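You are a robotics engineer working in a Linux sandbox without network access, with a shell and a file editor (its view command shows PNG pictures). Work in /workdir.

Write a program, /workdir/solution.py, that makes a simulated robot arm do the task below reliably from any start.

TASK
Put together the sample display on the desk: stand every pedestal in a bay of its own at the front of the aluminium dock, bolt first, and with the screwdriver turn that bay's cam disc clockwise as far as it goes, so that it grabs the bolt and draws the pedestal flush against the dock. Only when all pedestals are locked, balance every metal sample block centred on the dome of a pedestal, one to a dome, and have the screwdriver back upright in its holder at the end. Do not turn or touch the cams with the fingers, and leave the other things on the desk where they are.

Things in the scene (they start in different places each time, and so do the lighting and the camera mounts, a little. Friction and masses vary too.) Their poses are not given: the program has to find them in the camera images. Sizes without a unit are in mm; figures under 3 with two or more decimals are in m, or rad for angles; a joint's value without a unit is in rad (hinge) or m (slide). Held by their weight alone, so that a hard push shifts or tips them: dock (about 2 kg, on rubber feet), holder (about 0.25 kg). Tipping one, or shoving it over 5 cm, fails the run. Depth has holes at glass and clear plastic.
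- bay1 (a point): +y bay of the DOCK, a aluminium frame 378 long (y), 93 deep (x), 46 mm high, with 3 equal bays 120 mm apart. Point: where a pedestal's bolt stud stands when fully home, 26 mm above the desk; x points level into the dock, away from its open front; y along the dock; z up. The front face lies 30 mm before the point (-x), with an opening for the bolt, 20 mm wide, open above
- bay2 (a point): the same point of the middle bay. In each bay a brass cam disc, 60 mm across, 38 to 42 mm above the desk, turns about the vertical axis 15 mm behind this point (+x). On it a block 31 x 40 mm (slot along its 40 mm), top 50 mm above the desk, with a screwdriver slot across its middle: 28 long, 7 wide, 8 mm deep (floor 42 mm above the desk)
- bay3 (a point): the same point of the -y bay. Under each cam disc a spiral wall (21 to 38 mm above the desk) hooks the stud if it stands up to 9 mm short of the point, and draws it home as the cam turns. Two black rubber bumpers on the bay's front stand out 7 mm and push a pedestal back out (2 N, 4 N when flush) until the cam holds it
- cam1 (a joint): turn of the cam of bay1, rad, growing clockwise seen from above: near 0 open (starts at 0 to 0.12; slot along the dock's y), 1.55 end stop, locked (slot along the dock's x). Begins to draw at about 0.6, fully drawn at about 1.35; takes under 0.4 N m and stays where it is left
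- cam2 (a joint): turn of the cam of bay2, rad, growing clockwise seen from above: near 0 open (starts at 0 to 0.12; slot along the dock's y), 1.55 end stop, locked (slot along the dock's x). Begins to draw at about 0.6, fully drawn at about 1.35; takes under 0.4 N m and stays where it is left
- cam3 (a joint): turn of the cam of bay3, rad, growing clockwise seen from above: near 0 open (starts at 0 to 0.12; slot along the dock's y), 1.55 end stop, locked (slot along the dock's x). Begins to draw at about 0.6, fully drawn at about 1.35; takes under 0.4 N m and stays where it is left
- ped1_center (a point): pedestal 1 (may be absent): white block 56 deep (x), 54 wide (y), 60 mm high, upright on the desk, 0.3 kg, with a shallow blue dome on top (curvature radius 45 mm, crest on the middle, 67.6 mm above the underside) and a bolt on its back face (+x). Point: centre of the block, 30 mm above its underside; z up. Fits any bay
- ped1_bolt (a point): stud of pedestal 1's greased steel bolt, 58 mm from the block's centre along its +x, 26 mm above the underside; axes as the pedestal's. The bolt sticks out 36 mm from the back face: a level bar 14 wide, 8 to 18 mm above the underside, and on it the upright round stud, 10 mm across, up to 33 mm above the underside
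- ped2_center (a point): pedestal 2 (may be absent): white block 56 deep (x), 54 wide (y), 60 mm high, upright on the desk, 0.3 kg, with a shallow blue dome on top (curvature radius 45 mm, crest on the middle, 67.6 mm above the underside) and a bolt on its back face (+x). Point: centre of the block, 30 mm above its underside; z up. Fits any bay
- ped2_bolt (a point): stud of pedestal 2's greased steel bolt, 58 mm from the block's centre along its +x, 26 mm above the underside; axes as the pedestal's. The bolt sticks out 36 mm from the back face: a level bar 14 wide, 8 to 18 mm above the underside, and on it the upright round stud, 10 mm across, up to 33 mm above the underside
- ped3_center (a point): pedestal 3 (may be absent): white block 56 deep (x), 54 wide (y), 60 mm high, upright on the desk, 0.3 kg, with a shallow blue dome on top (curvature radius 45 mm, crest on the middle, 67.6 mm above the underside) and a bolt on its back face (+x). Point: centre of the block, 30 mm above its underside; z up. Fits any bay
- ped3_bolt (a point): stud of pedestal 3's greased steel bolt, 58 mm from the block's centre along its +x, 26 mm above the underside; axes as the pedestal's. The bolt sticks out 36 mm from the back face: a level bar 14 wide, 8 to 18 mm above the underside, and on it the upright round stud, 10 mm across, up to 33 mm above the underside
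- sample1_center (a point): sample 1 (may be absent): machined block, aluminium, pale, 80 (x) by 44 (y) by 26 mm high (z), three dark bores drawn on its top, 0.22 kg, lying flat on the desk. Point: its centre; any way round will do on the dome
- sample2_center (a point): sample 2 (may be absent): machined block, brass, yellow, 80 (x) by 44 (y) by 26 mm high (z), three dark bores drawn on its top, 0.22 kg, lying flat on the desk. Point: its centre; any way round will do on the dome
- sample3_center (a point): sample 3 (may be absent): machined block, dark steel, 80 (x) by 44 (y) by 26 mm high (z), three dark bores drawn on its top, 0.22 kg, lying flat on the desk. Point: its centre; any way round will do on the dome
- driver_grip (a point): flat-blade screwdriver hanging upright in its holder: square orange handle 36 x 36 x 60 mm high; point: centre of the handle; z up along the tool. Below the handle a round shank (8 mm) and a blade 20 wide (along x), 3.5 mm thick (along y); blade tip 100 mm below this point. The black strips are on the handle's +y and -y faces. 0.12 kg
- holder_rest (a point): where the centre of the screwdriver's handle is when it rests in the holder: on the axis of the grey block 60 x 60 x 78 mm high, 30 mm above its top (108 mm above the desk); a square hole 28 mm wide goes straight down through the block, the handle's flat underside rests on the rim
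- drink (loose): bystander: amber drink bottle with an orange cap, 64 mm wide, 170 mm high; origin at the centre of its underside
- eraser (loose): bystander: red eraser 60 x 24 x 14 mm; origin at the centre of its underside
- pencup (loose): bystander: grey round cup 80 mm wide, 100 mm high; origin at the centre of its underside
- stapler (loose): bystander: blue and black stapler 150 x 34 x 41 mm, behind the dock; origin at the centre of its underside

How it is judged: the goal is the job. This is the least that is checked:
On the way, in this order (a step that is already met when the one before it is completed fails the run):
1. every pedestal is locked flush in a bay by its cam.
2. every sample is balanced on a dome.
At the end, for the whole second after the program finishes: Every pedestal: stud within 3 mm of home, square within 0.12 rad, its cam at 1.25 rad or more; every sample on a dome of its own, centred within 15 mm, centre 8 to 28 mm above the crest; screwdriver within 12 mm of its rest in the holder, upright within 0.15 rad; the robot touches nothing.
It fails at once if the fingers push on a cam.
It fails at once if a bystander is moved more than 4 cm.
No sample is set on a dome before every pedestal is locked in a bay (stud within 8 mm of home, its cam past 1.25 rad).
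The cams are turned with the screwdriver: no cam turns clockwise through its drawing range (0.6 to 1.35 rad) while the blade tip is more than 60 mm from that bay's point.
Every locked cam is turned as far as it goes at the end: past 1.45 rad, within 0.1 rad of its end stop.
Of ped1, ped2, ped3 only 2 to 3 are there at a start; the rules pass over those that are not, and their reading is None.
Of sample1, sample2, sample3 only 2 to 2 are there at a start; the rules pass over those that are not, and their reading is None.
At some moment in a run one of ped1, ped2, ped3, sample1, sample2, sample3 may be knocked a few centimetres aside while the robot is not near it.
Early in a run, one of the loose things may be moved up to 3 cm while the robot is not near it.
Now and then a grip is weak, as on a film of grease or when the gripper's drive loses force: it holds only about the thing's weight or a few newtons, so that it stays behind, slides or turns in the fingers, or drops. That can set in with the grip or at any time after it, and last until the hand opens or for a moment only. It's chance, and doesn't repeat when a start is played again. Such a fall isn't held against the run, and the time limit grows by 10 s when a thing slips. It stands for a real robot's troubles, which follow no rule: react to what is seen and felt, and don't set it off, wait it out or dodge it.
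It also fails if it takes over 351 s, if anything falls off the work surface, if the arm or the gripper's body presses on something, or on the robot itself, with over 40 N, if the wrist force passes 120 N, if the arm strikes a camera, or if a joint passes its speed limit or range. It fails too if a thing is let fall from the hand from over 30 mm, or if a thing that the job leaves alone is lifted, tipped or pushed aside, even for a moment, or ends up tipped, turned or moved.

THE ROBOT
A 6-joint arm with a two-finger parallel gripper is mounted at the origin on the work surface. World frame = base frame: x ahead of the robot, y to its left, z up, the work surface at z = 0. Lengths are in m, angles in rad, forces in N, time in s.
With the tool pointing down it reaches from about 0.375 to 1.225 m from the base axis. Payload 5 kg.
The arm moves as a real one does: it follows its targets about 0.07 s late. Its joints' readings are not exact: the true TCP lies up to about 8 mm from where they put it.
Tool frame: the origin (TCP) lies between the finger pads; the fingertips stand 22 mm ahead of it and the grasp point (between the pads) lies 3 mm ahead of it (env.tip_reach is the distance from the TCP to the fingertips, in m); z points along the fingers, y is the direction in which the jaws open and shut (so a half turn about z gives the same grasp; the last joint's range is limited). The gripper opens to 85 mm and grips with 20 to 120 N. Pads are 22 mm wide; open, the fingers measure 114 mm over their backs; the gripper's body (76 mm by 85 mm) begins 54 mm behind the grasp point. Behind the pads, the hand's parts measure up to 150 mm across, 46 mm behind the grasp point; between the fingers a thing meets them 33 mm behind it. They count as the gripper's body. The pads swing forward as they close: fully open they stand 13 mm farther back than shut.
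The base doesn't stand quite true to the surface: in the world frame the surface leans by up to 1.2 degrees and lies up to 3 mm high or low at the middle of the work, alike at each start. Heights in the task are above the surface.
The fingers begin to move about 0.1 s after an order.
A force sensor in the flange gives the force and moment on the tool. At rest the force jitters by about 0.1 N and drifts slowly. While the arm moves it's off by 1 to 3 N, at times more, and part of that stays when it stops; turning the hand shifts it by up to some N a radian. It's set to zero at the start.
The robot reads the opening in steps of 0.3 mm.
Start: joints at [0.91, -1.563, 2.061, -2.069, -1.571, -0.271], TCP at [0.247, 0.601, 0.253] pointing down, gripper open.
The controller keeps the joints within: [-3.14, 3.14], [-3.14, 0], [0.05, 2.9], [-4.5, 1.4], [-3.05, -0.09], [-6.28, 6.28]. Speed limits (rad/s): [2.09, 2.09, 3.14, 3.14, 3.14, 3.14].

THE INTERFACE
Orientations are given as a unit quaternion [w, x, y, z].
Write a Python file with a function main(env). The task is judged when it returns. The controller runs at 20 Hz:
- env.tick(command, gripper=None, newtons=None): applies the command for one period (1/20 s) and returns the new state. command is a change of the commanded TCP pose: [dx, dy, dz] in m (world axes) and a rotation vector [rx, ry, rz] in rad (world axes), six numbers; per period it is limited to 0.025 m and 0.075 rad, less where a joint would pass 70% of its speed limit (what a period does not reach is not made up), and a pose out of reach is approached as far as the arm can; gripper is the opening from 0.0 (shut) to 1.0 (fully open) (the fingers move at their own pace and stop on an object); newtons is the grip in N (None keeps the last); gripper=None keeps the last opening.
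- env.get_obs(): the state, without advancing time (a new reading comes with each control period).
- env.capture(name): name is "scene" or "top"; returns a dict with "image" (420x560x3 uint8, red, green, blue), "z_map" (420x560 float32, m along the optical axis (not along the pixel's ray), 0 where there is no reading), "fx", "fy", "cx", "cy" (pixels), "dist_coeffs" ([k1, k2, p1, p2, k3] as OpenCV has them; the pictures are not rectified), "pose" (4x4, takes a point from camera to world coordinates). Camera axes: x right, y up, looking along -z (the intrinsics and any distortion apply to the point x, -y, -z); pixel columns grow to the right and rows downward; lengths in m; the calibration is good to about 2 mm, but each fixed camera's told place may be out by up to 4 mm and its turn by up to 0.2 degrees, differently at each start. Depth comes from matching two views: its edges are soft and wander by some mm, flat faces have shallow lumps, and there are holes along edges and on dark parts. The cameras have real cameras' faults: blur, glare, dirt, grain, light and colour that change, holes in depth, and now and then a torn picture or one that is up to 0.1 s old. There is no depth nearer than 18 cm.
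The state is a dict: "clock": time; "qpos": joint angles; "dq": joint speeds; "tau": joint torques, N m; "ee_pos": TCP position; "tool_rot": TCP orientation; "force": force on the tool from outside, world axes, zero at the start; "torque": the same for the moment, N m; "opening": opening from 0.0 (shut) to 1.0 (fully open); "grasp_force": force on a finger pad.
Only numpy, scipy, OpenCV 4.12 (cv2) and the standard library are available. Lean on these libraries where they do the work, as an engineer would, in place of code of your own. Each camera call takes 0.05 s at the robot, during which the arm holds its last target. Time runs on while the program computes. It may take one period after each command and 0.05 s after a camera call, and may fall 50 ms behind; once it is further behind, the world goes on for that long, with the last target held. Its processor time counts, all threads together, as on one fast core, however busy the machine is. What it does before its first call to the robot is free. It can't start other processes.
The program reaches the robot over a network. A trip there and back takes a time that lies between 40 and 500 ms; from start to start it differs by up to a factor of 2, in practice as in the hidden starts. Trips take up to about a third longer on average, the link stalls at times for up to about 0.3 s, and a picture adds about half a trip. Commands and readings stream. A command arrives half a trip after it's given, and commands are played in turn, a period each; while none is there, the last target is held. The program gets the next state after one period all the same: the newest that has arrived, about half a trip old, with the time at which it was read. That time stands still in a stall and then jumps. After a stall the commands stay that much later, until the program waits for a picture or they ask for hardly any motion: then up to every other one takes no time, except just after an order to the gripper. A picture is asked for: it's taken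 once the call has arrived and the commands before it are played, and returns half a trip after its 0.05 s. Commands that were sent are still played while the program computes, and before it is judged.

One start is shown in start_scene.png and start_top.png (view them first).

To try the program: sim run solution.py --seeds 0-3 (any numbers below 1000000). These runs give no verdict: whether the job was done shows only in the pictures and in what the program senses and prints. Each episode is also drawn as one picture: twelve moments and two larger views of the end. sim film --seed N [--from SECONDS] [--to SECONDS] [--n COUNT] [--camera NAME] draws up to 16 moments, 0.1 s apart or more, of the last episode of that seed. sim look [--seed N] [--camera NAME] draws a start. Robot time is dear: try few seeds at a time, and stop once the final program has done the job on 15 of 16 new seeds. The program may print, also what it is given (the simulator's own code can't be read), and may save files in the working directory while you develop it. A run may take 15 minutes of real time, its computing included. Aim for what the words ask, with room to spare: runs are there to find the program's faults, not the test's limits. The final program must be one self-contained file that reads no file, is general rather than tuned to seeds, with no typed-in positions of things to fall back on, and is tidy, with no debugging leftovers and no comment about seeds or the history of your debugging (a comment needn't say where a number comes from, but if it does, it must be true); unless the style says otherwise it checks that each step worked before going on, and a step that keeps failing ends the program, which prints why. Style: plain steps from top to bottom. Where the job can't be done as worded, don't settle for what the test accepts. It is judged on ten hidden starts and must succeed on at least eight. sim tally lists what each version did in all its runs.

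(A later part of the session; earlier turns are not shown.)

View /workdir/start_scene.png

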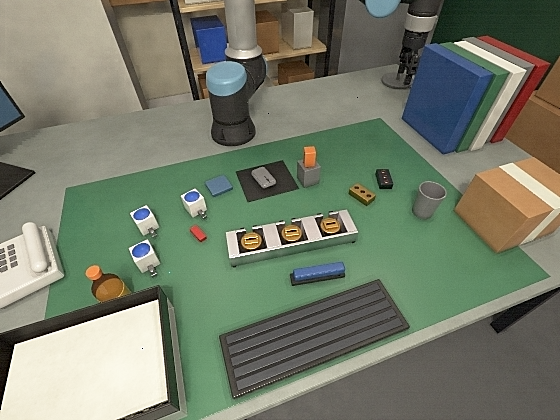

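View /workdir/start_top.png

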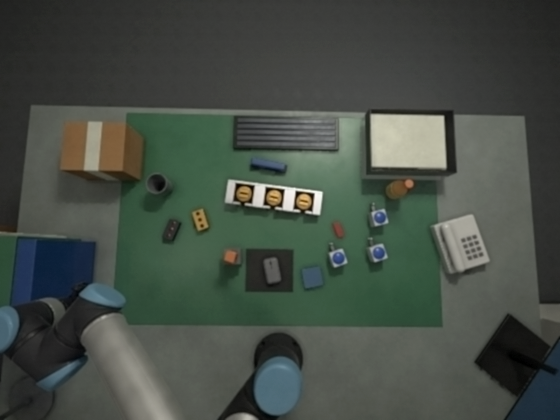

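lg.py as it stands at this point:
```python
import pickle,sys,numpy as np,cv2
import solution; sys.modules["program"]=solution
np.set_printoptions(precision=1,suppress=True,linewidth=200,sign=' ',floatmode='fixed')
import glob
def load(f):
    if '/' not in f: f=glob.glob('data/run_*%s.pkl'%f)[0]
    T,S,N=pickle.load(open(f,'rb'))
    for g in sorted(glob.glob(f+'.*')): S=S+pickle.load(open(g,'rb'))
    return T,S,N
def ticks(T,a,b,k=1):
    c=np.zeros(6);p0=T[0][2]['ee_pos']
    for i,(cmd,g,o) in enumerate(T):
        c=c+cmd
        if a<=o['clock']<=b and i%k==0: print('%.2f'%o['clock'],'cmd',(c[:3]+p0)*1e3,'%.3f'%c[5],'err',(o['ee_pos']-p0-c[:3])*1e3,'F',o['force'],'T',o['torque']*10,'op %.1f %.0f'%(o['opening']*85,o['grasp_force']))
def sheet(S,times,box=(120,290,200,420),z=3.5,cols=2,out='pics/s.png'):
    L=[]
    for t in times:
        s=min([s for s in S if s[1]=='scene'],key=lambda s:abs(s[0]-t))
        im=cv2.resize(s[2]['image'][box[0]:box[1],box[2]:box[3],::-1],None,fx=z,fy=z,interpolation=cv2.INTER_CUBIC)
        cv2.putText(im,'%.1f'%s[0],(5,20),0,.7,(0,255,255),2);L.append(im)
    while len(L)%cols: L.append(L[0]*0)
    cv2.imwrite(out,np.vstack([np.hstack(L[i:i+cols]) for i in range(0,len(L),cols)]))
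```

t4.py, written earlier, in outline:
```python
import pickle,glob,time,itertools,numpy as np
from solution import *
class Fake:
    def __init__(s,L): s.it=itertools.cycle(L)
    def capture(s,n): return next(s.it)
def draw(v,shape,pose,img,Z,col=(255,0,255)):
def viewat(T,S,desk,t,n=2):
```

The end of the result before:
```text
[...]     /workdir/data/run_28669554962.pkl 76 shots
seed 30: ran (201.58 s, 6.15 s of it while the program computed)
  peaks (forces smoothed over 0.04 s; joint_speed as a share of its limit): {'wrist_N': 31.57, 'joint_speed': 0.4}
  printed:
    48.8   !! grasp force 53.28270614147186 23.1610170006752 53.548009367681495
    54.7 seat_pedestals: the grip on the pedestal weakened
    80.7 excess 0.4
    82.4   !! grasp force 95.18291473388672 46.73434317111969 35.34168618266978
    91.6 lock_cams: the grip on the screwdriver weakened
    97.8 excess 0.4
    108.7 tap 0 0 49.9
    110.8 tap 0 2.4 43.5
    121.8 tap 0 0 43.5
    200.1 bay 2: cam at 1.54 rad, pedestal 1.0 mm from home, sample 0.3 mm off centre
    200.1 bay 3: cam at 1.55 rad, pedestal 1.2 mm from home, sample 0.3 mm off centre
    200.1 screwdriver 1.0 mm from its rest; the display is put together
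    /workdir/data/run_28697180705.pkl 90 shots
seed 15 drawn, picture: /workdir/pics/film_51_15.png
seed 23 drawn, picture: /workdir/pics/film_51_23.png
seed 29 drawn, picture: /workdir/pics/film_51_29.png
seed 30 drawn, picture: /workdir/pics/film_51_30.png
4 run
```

```bash
cd /workdir; cat > t9.py <<E
from lg import *
from t4 import *
T,S,N=load('28638734476'); desk=find_desk(Fake([s[2] for s in S[:3]]))
v=View(Fake([s[2] for s in S[-3:]]),desk,3); d=find_dock(v,Relief(v)); L=[]
for b in (0,-.12):
  dome=d.at(FLUSH,b,CREST); s=sample_on(v,dome); s2=v.fit(SAMPLE,dome,{**level(.008,.06),PITCH:(-.1,.1),ROLL:(-.15,.15)})
  for q in (s,s2): print(dome.local(q.p)*1e3,Rotation.from_matrix((dome.inverse@q).R).as_euler('xyz')*100)
  L.append(tile(v,dome.p,[(SAMPLE,dome,(255,0,255))],Z=12,w=20,h=20))
  L.append(tile(v,dome.p,[(SAMPLE,s,(0,255,255))],Z=12,w=20,h=20))
cv2.imwrite('pics/z.png',np.hstack(L[:3]))
E
python3 t9.py
```

View /workdir/pics/z.png

```text
[-5.1 -1.0  0.0] [ 0.0 10.5 -0.0]
[-4.6  0.1  0.0] [11.5 10.1 -0.9]
[ 0.2 -0.7  0.0] [ 0.0  1.8 -0.0]
[ 0.6  0.7  0.0] [ 0.5  0.8  2.0]
```

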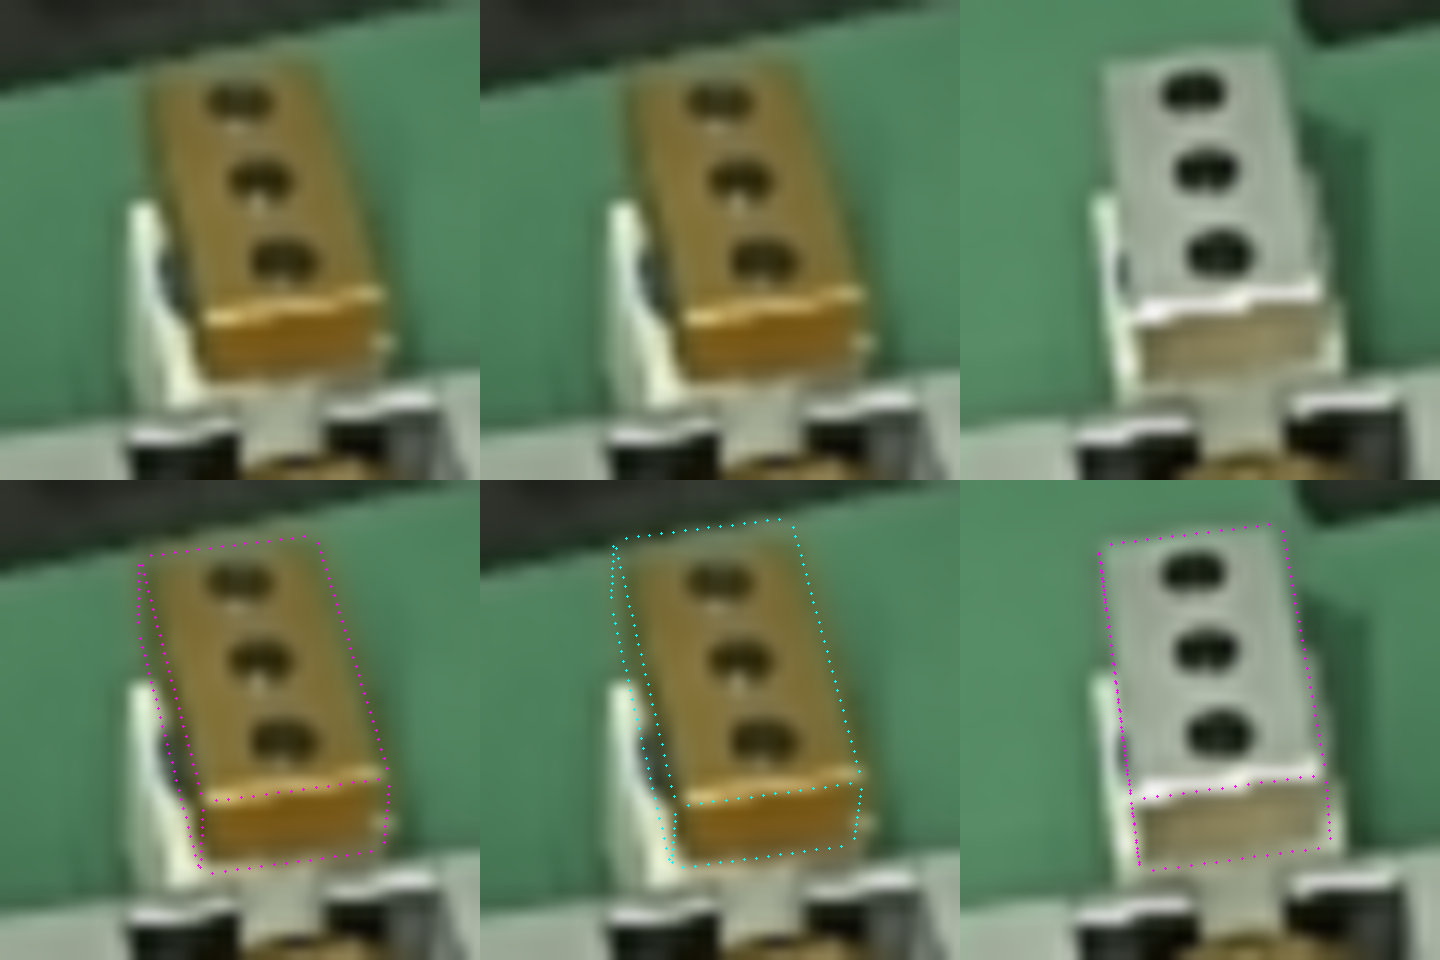

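```bash
cd /workdir; md5sum solution.py; sim run solution.py --seeds 31-46 | tee data/final_b.txt
```

```text
e8d764955e72aeb1456c86fc4b8750f2  solution.py
seed 31: ran (220.69 s, 4.65 s of it while the program computed)
  peaks (forces smoothed over 0.04 s; joint_speed as a share of its limit): {'wrist_N': 32.43, 'joint_speed': 0.41}
  printed:
    bay 1: cam at 1.55 rad, pedestal 0.2 mm from home, no sample
    bay 2: cam at 1.57 rad, pedestal 0.7 mm from home, sample 0.6 mm off centre
    bay 3: cam at 1.55 rad, pedestal 0.7 mm from home, sample 0.3 mm off centre
    screwdriver 1.5 mm from its rest; the display is put together
seed 32: ran (214.48 s, 4.52 s of it while the program computed)
  peaks (forces smoothed over 0.04 s; joint_speed as a share of its limit): {'wrist_N': 37.45, 'joint_speed': 0.41}
  printed:
    bay 1: cam at 1.56 rad, pedestal 1.0 mm from home, no sample
    bay 2: cam at 1.56 rad, pedestal 1.1 mm from home, sample 2.8 mm off centre
    bay 3: cam at 1.57 rad, pedestal 1.3 mm from home, sample 1.9 mm off centre
    screwdriver 0.8 mm from its rest; the display is put together
seed 33: ran (226.02 s, 5.2 s of it while the program computed)
  peaks (forces smoothed over 0.04 s; joint_speed as a share of its limit): {'wrist_N': 32.98, 'joint_speed': 0.43}
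  printed:
    bay 1: cam at 1.54 rad, pedestal 0.9 mm from home, no sample
    bay 2: cam at 1.54 rad, pedestal 0.7 mm from home, sample 0.1 mm off centre
    bay 3: cam at 1.54 rad, pedestal 1.0 mm from home, sample 0.9 mm off centre
    screwdriver 0.1 mm from its rest; the display is put together
seed 34: ran (241.15 s, 4.99 s of it while the program computed)
  peaks (forces smoothed over 0.04 s; joint_speed as a share of its limit): {'wrist_N': 34.14, 'joint_speed': 0.4}
  printed:
    bay 1: cam at 1.56 rad, pedestal 1.6 mm from home, no sample
    bay 2: cam at 1.55 rad, pedestal 0.9 mm from home, sample 0.8 mm off centre
    bay 3: cam at 1.54 rad, pedestal 0.4 mm from home, sample 4.8 mm off centre
    screwdriver 1.9 mm from its rest; the display is put together
seed 35: ran (172.17 s, 3.74 s of it while the program computed)
  peaks (forces smoothed over 0.04 s; joint_speed as a share of its limit): {'wrist_N': 31.32, 'joint_speed': 0.39}
  printed:
    bay 2: cam at 1.55 rad, pedestal 1.1 mm from home, sample 0.6 mm off centre
    bay 3: cam at 1.52 rad, pedestal 1.1 mm from home, sample 0.8 mm off centre
    screwdriver 1.1 mm from its rest; the display is put together
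seed 36: ran (272.69 s, 6.67 s of it while the program computed)
  peaks (forces smoothed over 0.04 s; joint_speed as a share of its limit): {'wrist_N': 33.83, 'joint_speed': 0.43}
  printed:
    lock_cams: a poor grip on a screwdriver: 36 mm, 25 N
    lock_cams: the grip on the screwdriver weakened
    lock_cams: the grip on the screwdriver weakened
    bay 2: cam at 1.56 rad, pedestal 1.3 mm from home, sample 0.6 mm off centre
    bay 3: cam at 1.56 rad, pedestal 1.1 mm from home, sample 0.3 mm off centre
    screwdriver 2.9 mm from its rest; the display is put together
seed 37: ran (212.34 s, 4.87 s of it while the program computed)
  peaks (forces smoothed over 0.04 s; joint_speed as a share of its limit): {'wrist_N': 28.35, 'joint_speed': 0.42}
  printed:
    bay 1: cam at 1.57 rad, pedestal 0.9 mm from home, no sample
    bay 2: cam at 1.55 rad, pedestal 1.4 mm from home, sample 1.9 mm off centre
    bay 3: cam at 1.53 rad, pedestal 1.1 mm from home, sample 2.5 mm off centre
    screwdriver 0.4 mm from its rest; the display is put together
seed 38: ran (234.86 s, 4.9 s of it while the program computed)
  peaks (forces smoothed over 0.04 s; joint_speed as a share of its limit): {'wrist_N': 33.95, 'joint_speed': 0.41}
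  printed:
    seat_pedestals: a poor grip on a pedestal: 54 mm, 7 N
    bay 1: cam at 1.53 rad, pedestal 1.6 mm from home, no sample
    bay 2: cam at 1.56 rad, pedestal 0.9 mm from home, sample 2.0 mm off centre
    bay 3: cam at 1.55 rad, pedestal 0.8 mm from home, sample 1.1 mm off centre
    screwdriver 0.7 mm from its rest; the display is put together
seed 39: ran (170.58 s, 3.67 s of it while the program computed)
  peaks (forces smoothed over 0.04 s; joint_speed as a share of its limit): {'wrist_N': 32.19, 'joint_speed': 0.38}
  printed:
    bay 2: cam at 1.53 rad, pedestal 1.0 mm from home, sample 0.8 mm off centre
    bay 3: cam at 1.54 rad, pedestal 1.0 mm from home, sample 0.4 mm off centre
    screwdriver 3.6 mm from its rest; the display is put together
seed 40: ran (180.4 s, 3.52 s of it while the program computed)
  peaks (forces smoothed over 0.04 s; joint_speed as a share of its limit): {'wrist_N': 29.18, 'joint_speed': 0.39}
  printed:
    bay 2: cam at 1.55 rad, pedestal 0.4 mm from home, sample 1.6 mm off centre
    bay 3: cam at 1.56 rad, pedestal 1.1 mm from home, sample 0.6 mm off centre
    screwdriver 1.1 mm from its rest; the display is put together
seed 41: ran (238.26 s, 5.65 s of it while the program computed)
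  peaks (forces smoothed over 0.04 s; joint_speed as a share of its limit): {'wrist_N': 29.04, 'joint_speed': 0.48}
  printed:
    lock_cams: a poor grip on a screwdriver: 36 mm, 29 N
    balance_samples: the grip on the sample weakened
    bay 1: cam at 1.56 rad, pedestal 0.3 mm from home, no sample
    bay 2: cam at 1.55 rad, pedestal 0.5 mm from home, sample 0.8 mm off centre
    bay 3: cam at 1.56 rad, pedestal 0.9 mm from home, sample 0.9 mm off centre
    screwdriver 0.9 mm from its rest; the display is put together
seed 42: ran (210.2 s, 4.26 s of it while the program computed)
  peaks (forces smoothed over 0.04 s; joint_speed as a share of its limit): {'wrist_N': 35.1, 'joint_speed': 0.47}
  printed:
    seat_pedestals: a poor grip on a pedestal: 54 mm, 15 N
    balance_samples: the grip on the sample weakened
    bay 2: cam at 1.56 rad, pedestal 0.9 mm from home, sample 0.9 mm off centre
    bay 3: cam at 1.56 rad, pedestal 0.8 mm from home, sample 0.9 mm off centre
    screwdriver 1.5 mm from its rest; the display is put together
seed 43: ran (78.28 s, 4.76 s of it while the program computed)
  peaks (forces smoothed over 0.04 s; joint_speed as a share of its limit): {'wrist_N': 28.55, 'joint_speed': 0.37}
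  printed:
    lock_cams: the screwdriver is not to be seen in its holder
    lock_cams: the screwdriver is not to be seen in its holder
    lock_cams: the screwdriver is not to be seen in its holder
    lock_cams: the screwdriver is not to be seen in its holder
    lock_cams: the screwdriver is not to be seen in its holder
    lock_cams: the screwdriver is not to be seen in its holder
    lock_cams: the screwdriver is not to be seen in its holder
    lock_cams: the screwdriver is not to be seen in its holder
    lock_cams: the screwdriver is not to be seen in its holder
    Gave up: lock_cams keeps failing: the screwdriver is not to be seen in its holder
seed 44: ran (227.13 s, 5.39 s of it while the program computed)
  peaks (forces smoothed over 0.04 s; joint_speed as a share of its limit): {'wrist_N': 29.13, 'joint_speed': 0.42}
  printed:
    lock_cams: a poor grip on a screwdriver: 36 mm, 22 N
    balance_samples: a poor grip on a sample: 44 mm, 10 N
    bay 1: cam at 1.56 rad, pedestal 0.7 mm from home, no sample
    bay 2: cam at 1.55 rad, pedestal 0.9 mm from home, sample 0.2 mm off centre
    bay 3: cam at 1.54 rad, pedestal 0.7 mm from home, sample 0.7 mm off centre
    screwdriver 2.1 mm from its rest; the display is put together
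seed 45: ran (194.41 s, 4.68 s of it while the program computed)
  peaks (forces smoothed over 0.04 s; joint_speed as a share of its limit): {'wrist_N': 32.78, 'joint_speed': 0.39}
  printed:
    bay 2: cam at 1.54 rad, pedestal 1.2 mm from home, sample 0.3 mm off centre
    bay 3: cam at 1.54 rad, pedestal 1.5 mm from home, sample 0.7 mm off centre
    screwdriver 3.3 mm from its rest; the display is put together
seed 46: ran (194.82 s, 4.23 s of it while the program computed)
  peaks (forces smoothed over 0.04 s; joint_speed as a share of its limit): {'wrist_N': 31.72, 'joint_speed': 0.41}
  printed:
    balance_samples: a poor grip on a sample: 44 mm, 9 N
    bay 2: cam at 1.53 rad, pedestal 1.4 mm from home, sample 5.9 mm off centre
    bay 3: cam at 1.57 rad, pedestal 1.3 mm from home, sample 0.3 mm off centre
    screwdriver 3.1 mm from its rest; the display is put together
seed 31 drawn, picture: /workdir/pics/film_67_31.png
seed 32 drawn, picture: /workdir/pics/film_67_32.png
seed 33 drawn, picture: /workdir/pics/film_67_33.png
seed 34 drawn, picture: /workdir/pics/film_67_34.png
seed 35 drawn, picture: /workdir/pics/film_67_35.png
seed 36 drawn, picture: /workdir/pics/film_67_36.png
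seed 37 drawn, picture: /workdir/pics/film_67_37.png
seed 38 drawn, picture: /workdir/pics/film_67_38.png
seed 39 drawn, picture: /workdir/pics/film_67_39.png
seed 40 drawn, picture: /workdir/pics/film_67_40.png
seed 41 drawn, picture: /workdir/pics/film_67_41.png
seed 42 drawn, picture: /workdir/pics/film_67_42.png
seed 43 drawn, picture: /workdir/pics/film_67_43.png
seed 44 drawn, picture: /workdir/pics/film_67_44.png
seed 45 drawn, picture: /workdir/pics/film_67_45.png
seed 46 drawn, picture: /workdir/pics/film_67_46.png
16 run
```

View /workdir/pics/film_67_43.png

```bash
cd /workdir; python3 - <<'E'
import cv2,numpy as np
L=[]
for s in range(31,47):
    im=cv2.imread(f'pics/film_67_{s}.png')[675:,600:][130:330,150:450]
    im=cv2.resize(im,None,fx=1.5,fy=1.5,interpolation=cv2.INTER_CUBIC); cv2.putText(im,str(s),(5,22),0,.8,(0,255,255),2); L.append(im)
cv2.imwrite('pics/z.png',np.vstack([np.hstack(L[i:i+4]) for i in range(0,16,4)]))
E
sim tally | tail -30
```

View /workdir/pics/z.png

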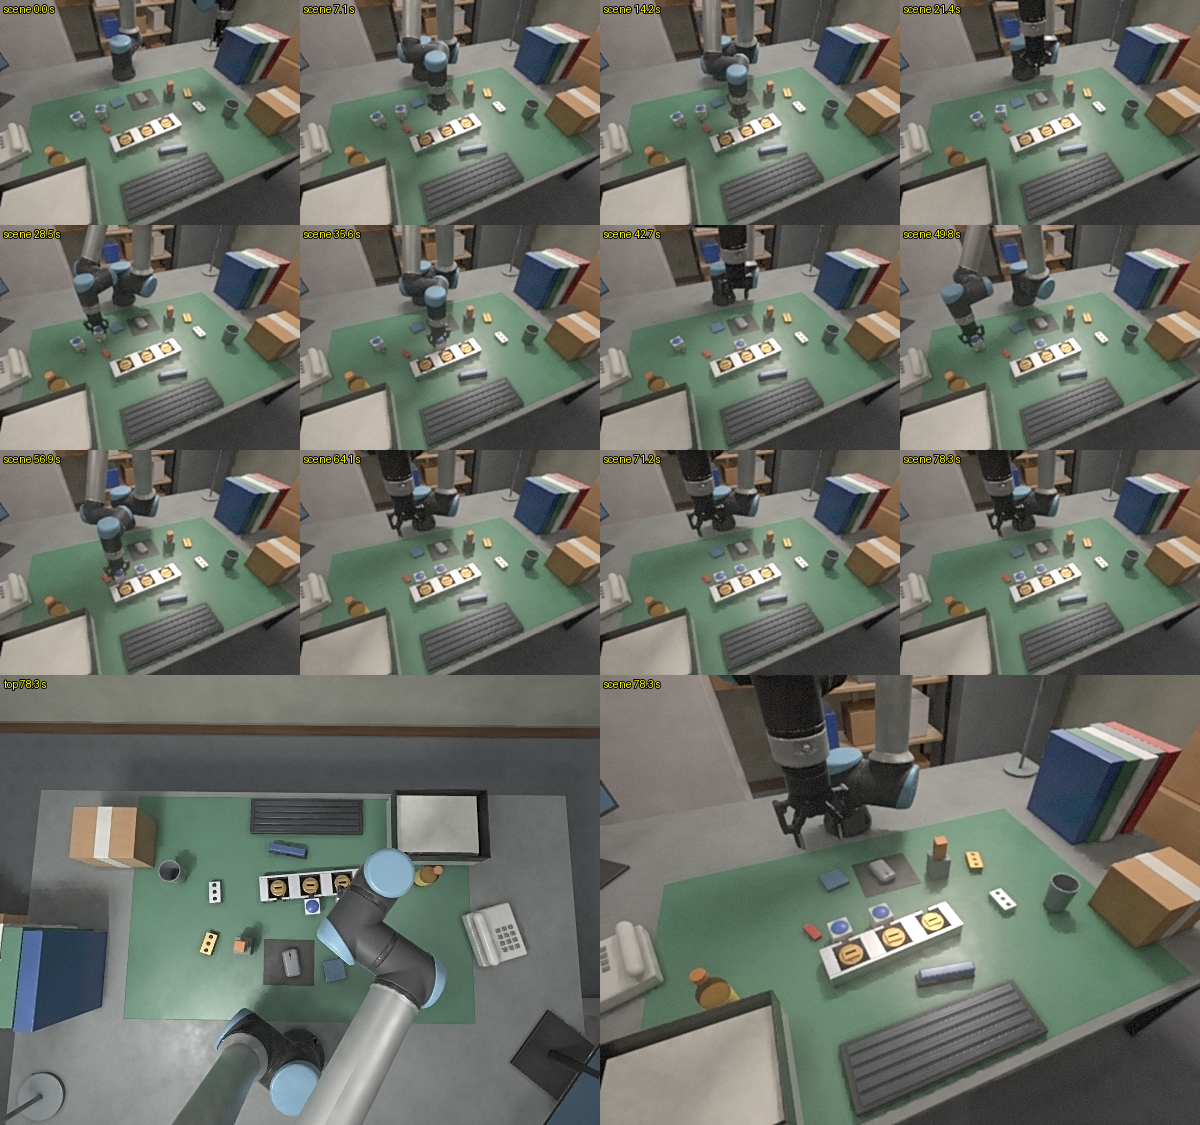

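```text
versions 1-4: 9 runs
version 5, dev.py: 2 runs, on seeds 1-2; peak wrist force 60 N, highest fall 0 mm, largest shift of a thing to be left alone 0 mm
version 6, dev.py: 4 runs, on seeds 1-4; peak wrist force 52 N, highest fall 2 mm, largest shift of a thing to be left alone 0 mm
version 7, dev.py: 4 runs, on seeds 3,5-7; peak wrist force 122 N, highest fall 0 mm, largest shift of a thing to be left alone 0 mm
version 8, dev.py: 3 runs, on seeds 3,7-8; peak wrist force 38 N, highest fall 0 mm, largest shift of a thing to be left alone 0 mm
version 9, dev2.py: 1 runs, on seeds 0; peak wrist force 35 N, highest fall 0 mm, largest shift of a thing to be left alone 0 mm
version 10, dev.py: 8 runs, on seeds 10-17; peak wrist force 38 N, highest fall 0 mm, largest shift of a thing to be left alone 0 mm
version 11, dev.py: 5 runs, on seeds 16,18-20,23; peak wrist force 33 N, highest fall 0 mm, largest shift of a thing to be left alone 0 mm
version 12, solution.py: 8 runs, on seeds 21-28; peak wrist force 36 N, highest fall 0 mm, largest shift of a thing to be left alone 0 mm
version 13, dev.py: 1 runs, on seeds 23; peak wrist force 33 N, highest fall 0 mm, largest shift of a thing to be left alone 0 mm
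version 14, dev.py: 2 runs, on seeds 17,23; peak wrist force 33 N, highest fall 0 mm, largest shift of a thing to be left alone 0 mm
version 15, dev.py: 4 runs, on seeds 15,23,29-30; peak wrist force 36 N, highest fall 0 mm, largest shift of a thing to be left alone 0 mm
version 16, solution.py as it stands: 16 runs, on seeds 31-46; peak wrist force 38 N, highest fall 0 mm, largest shift of a thing to be left alone 0 mm
```

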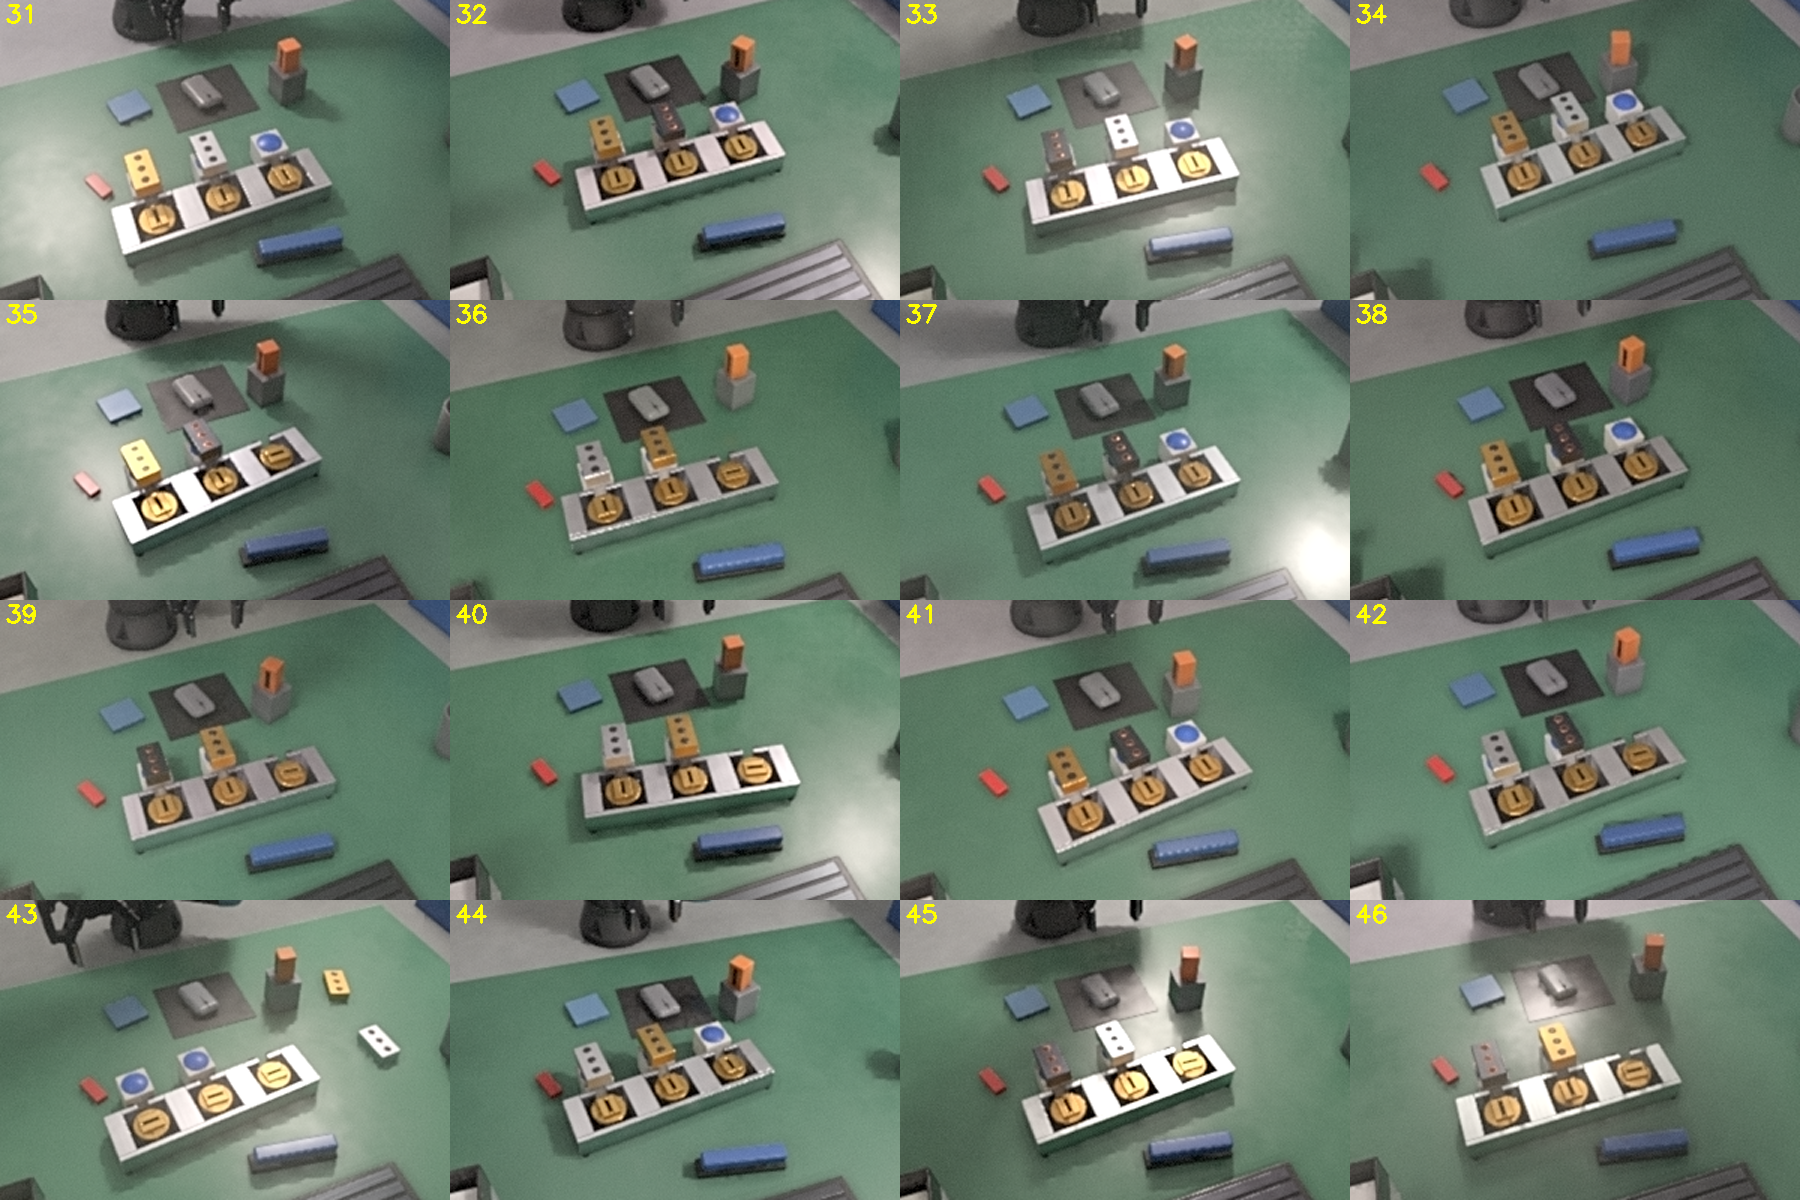

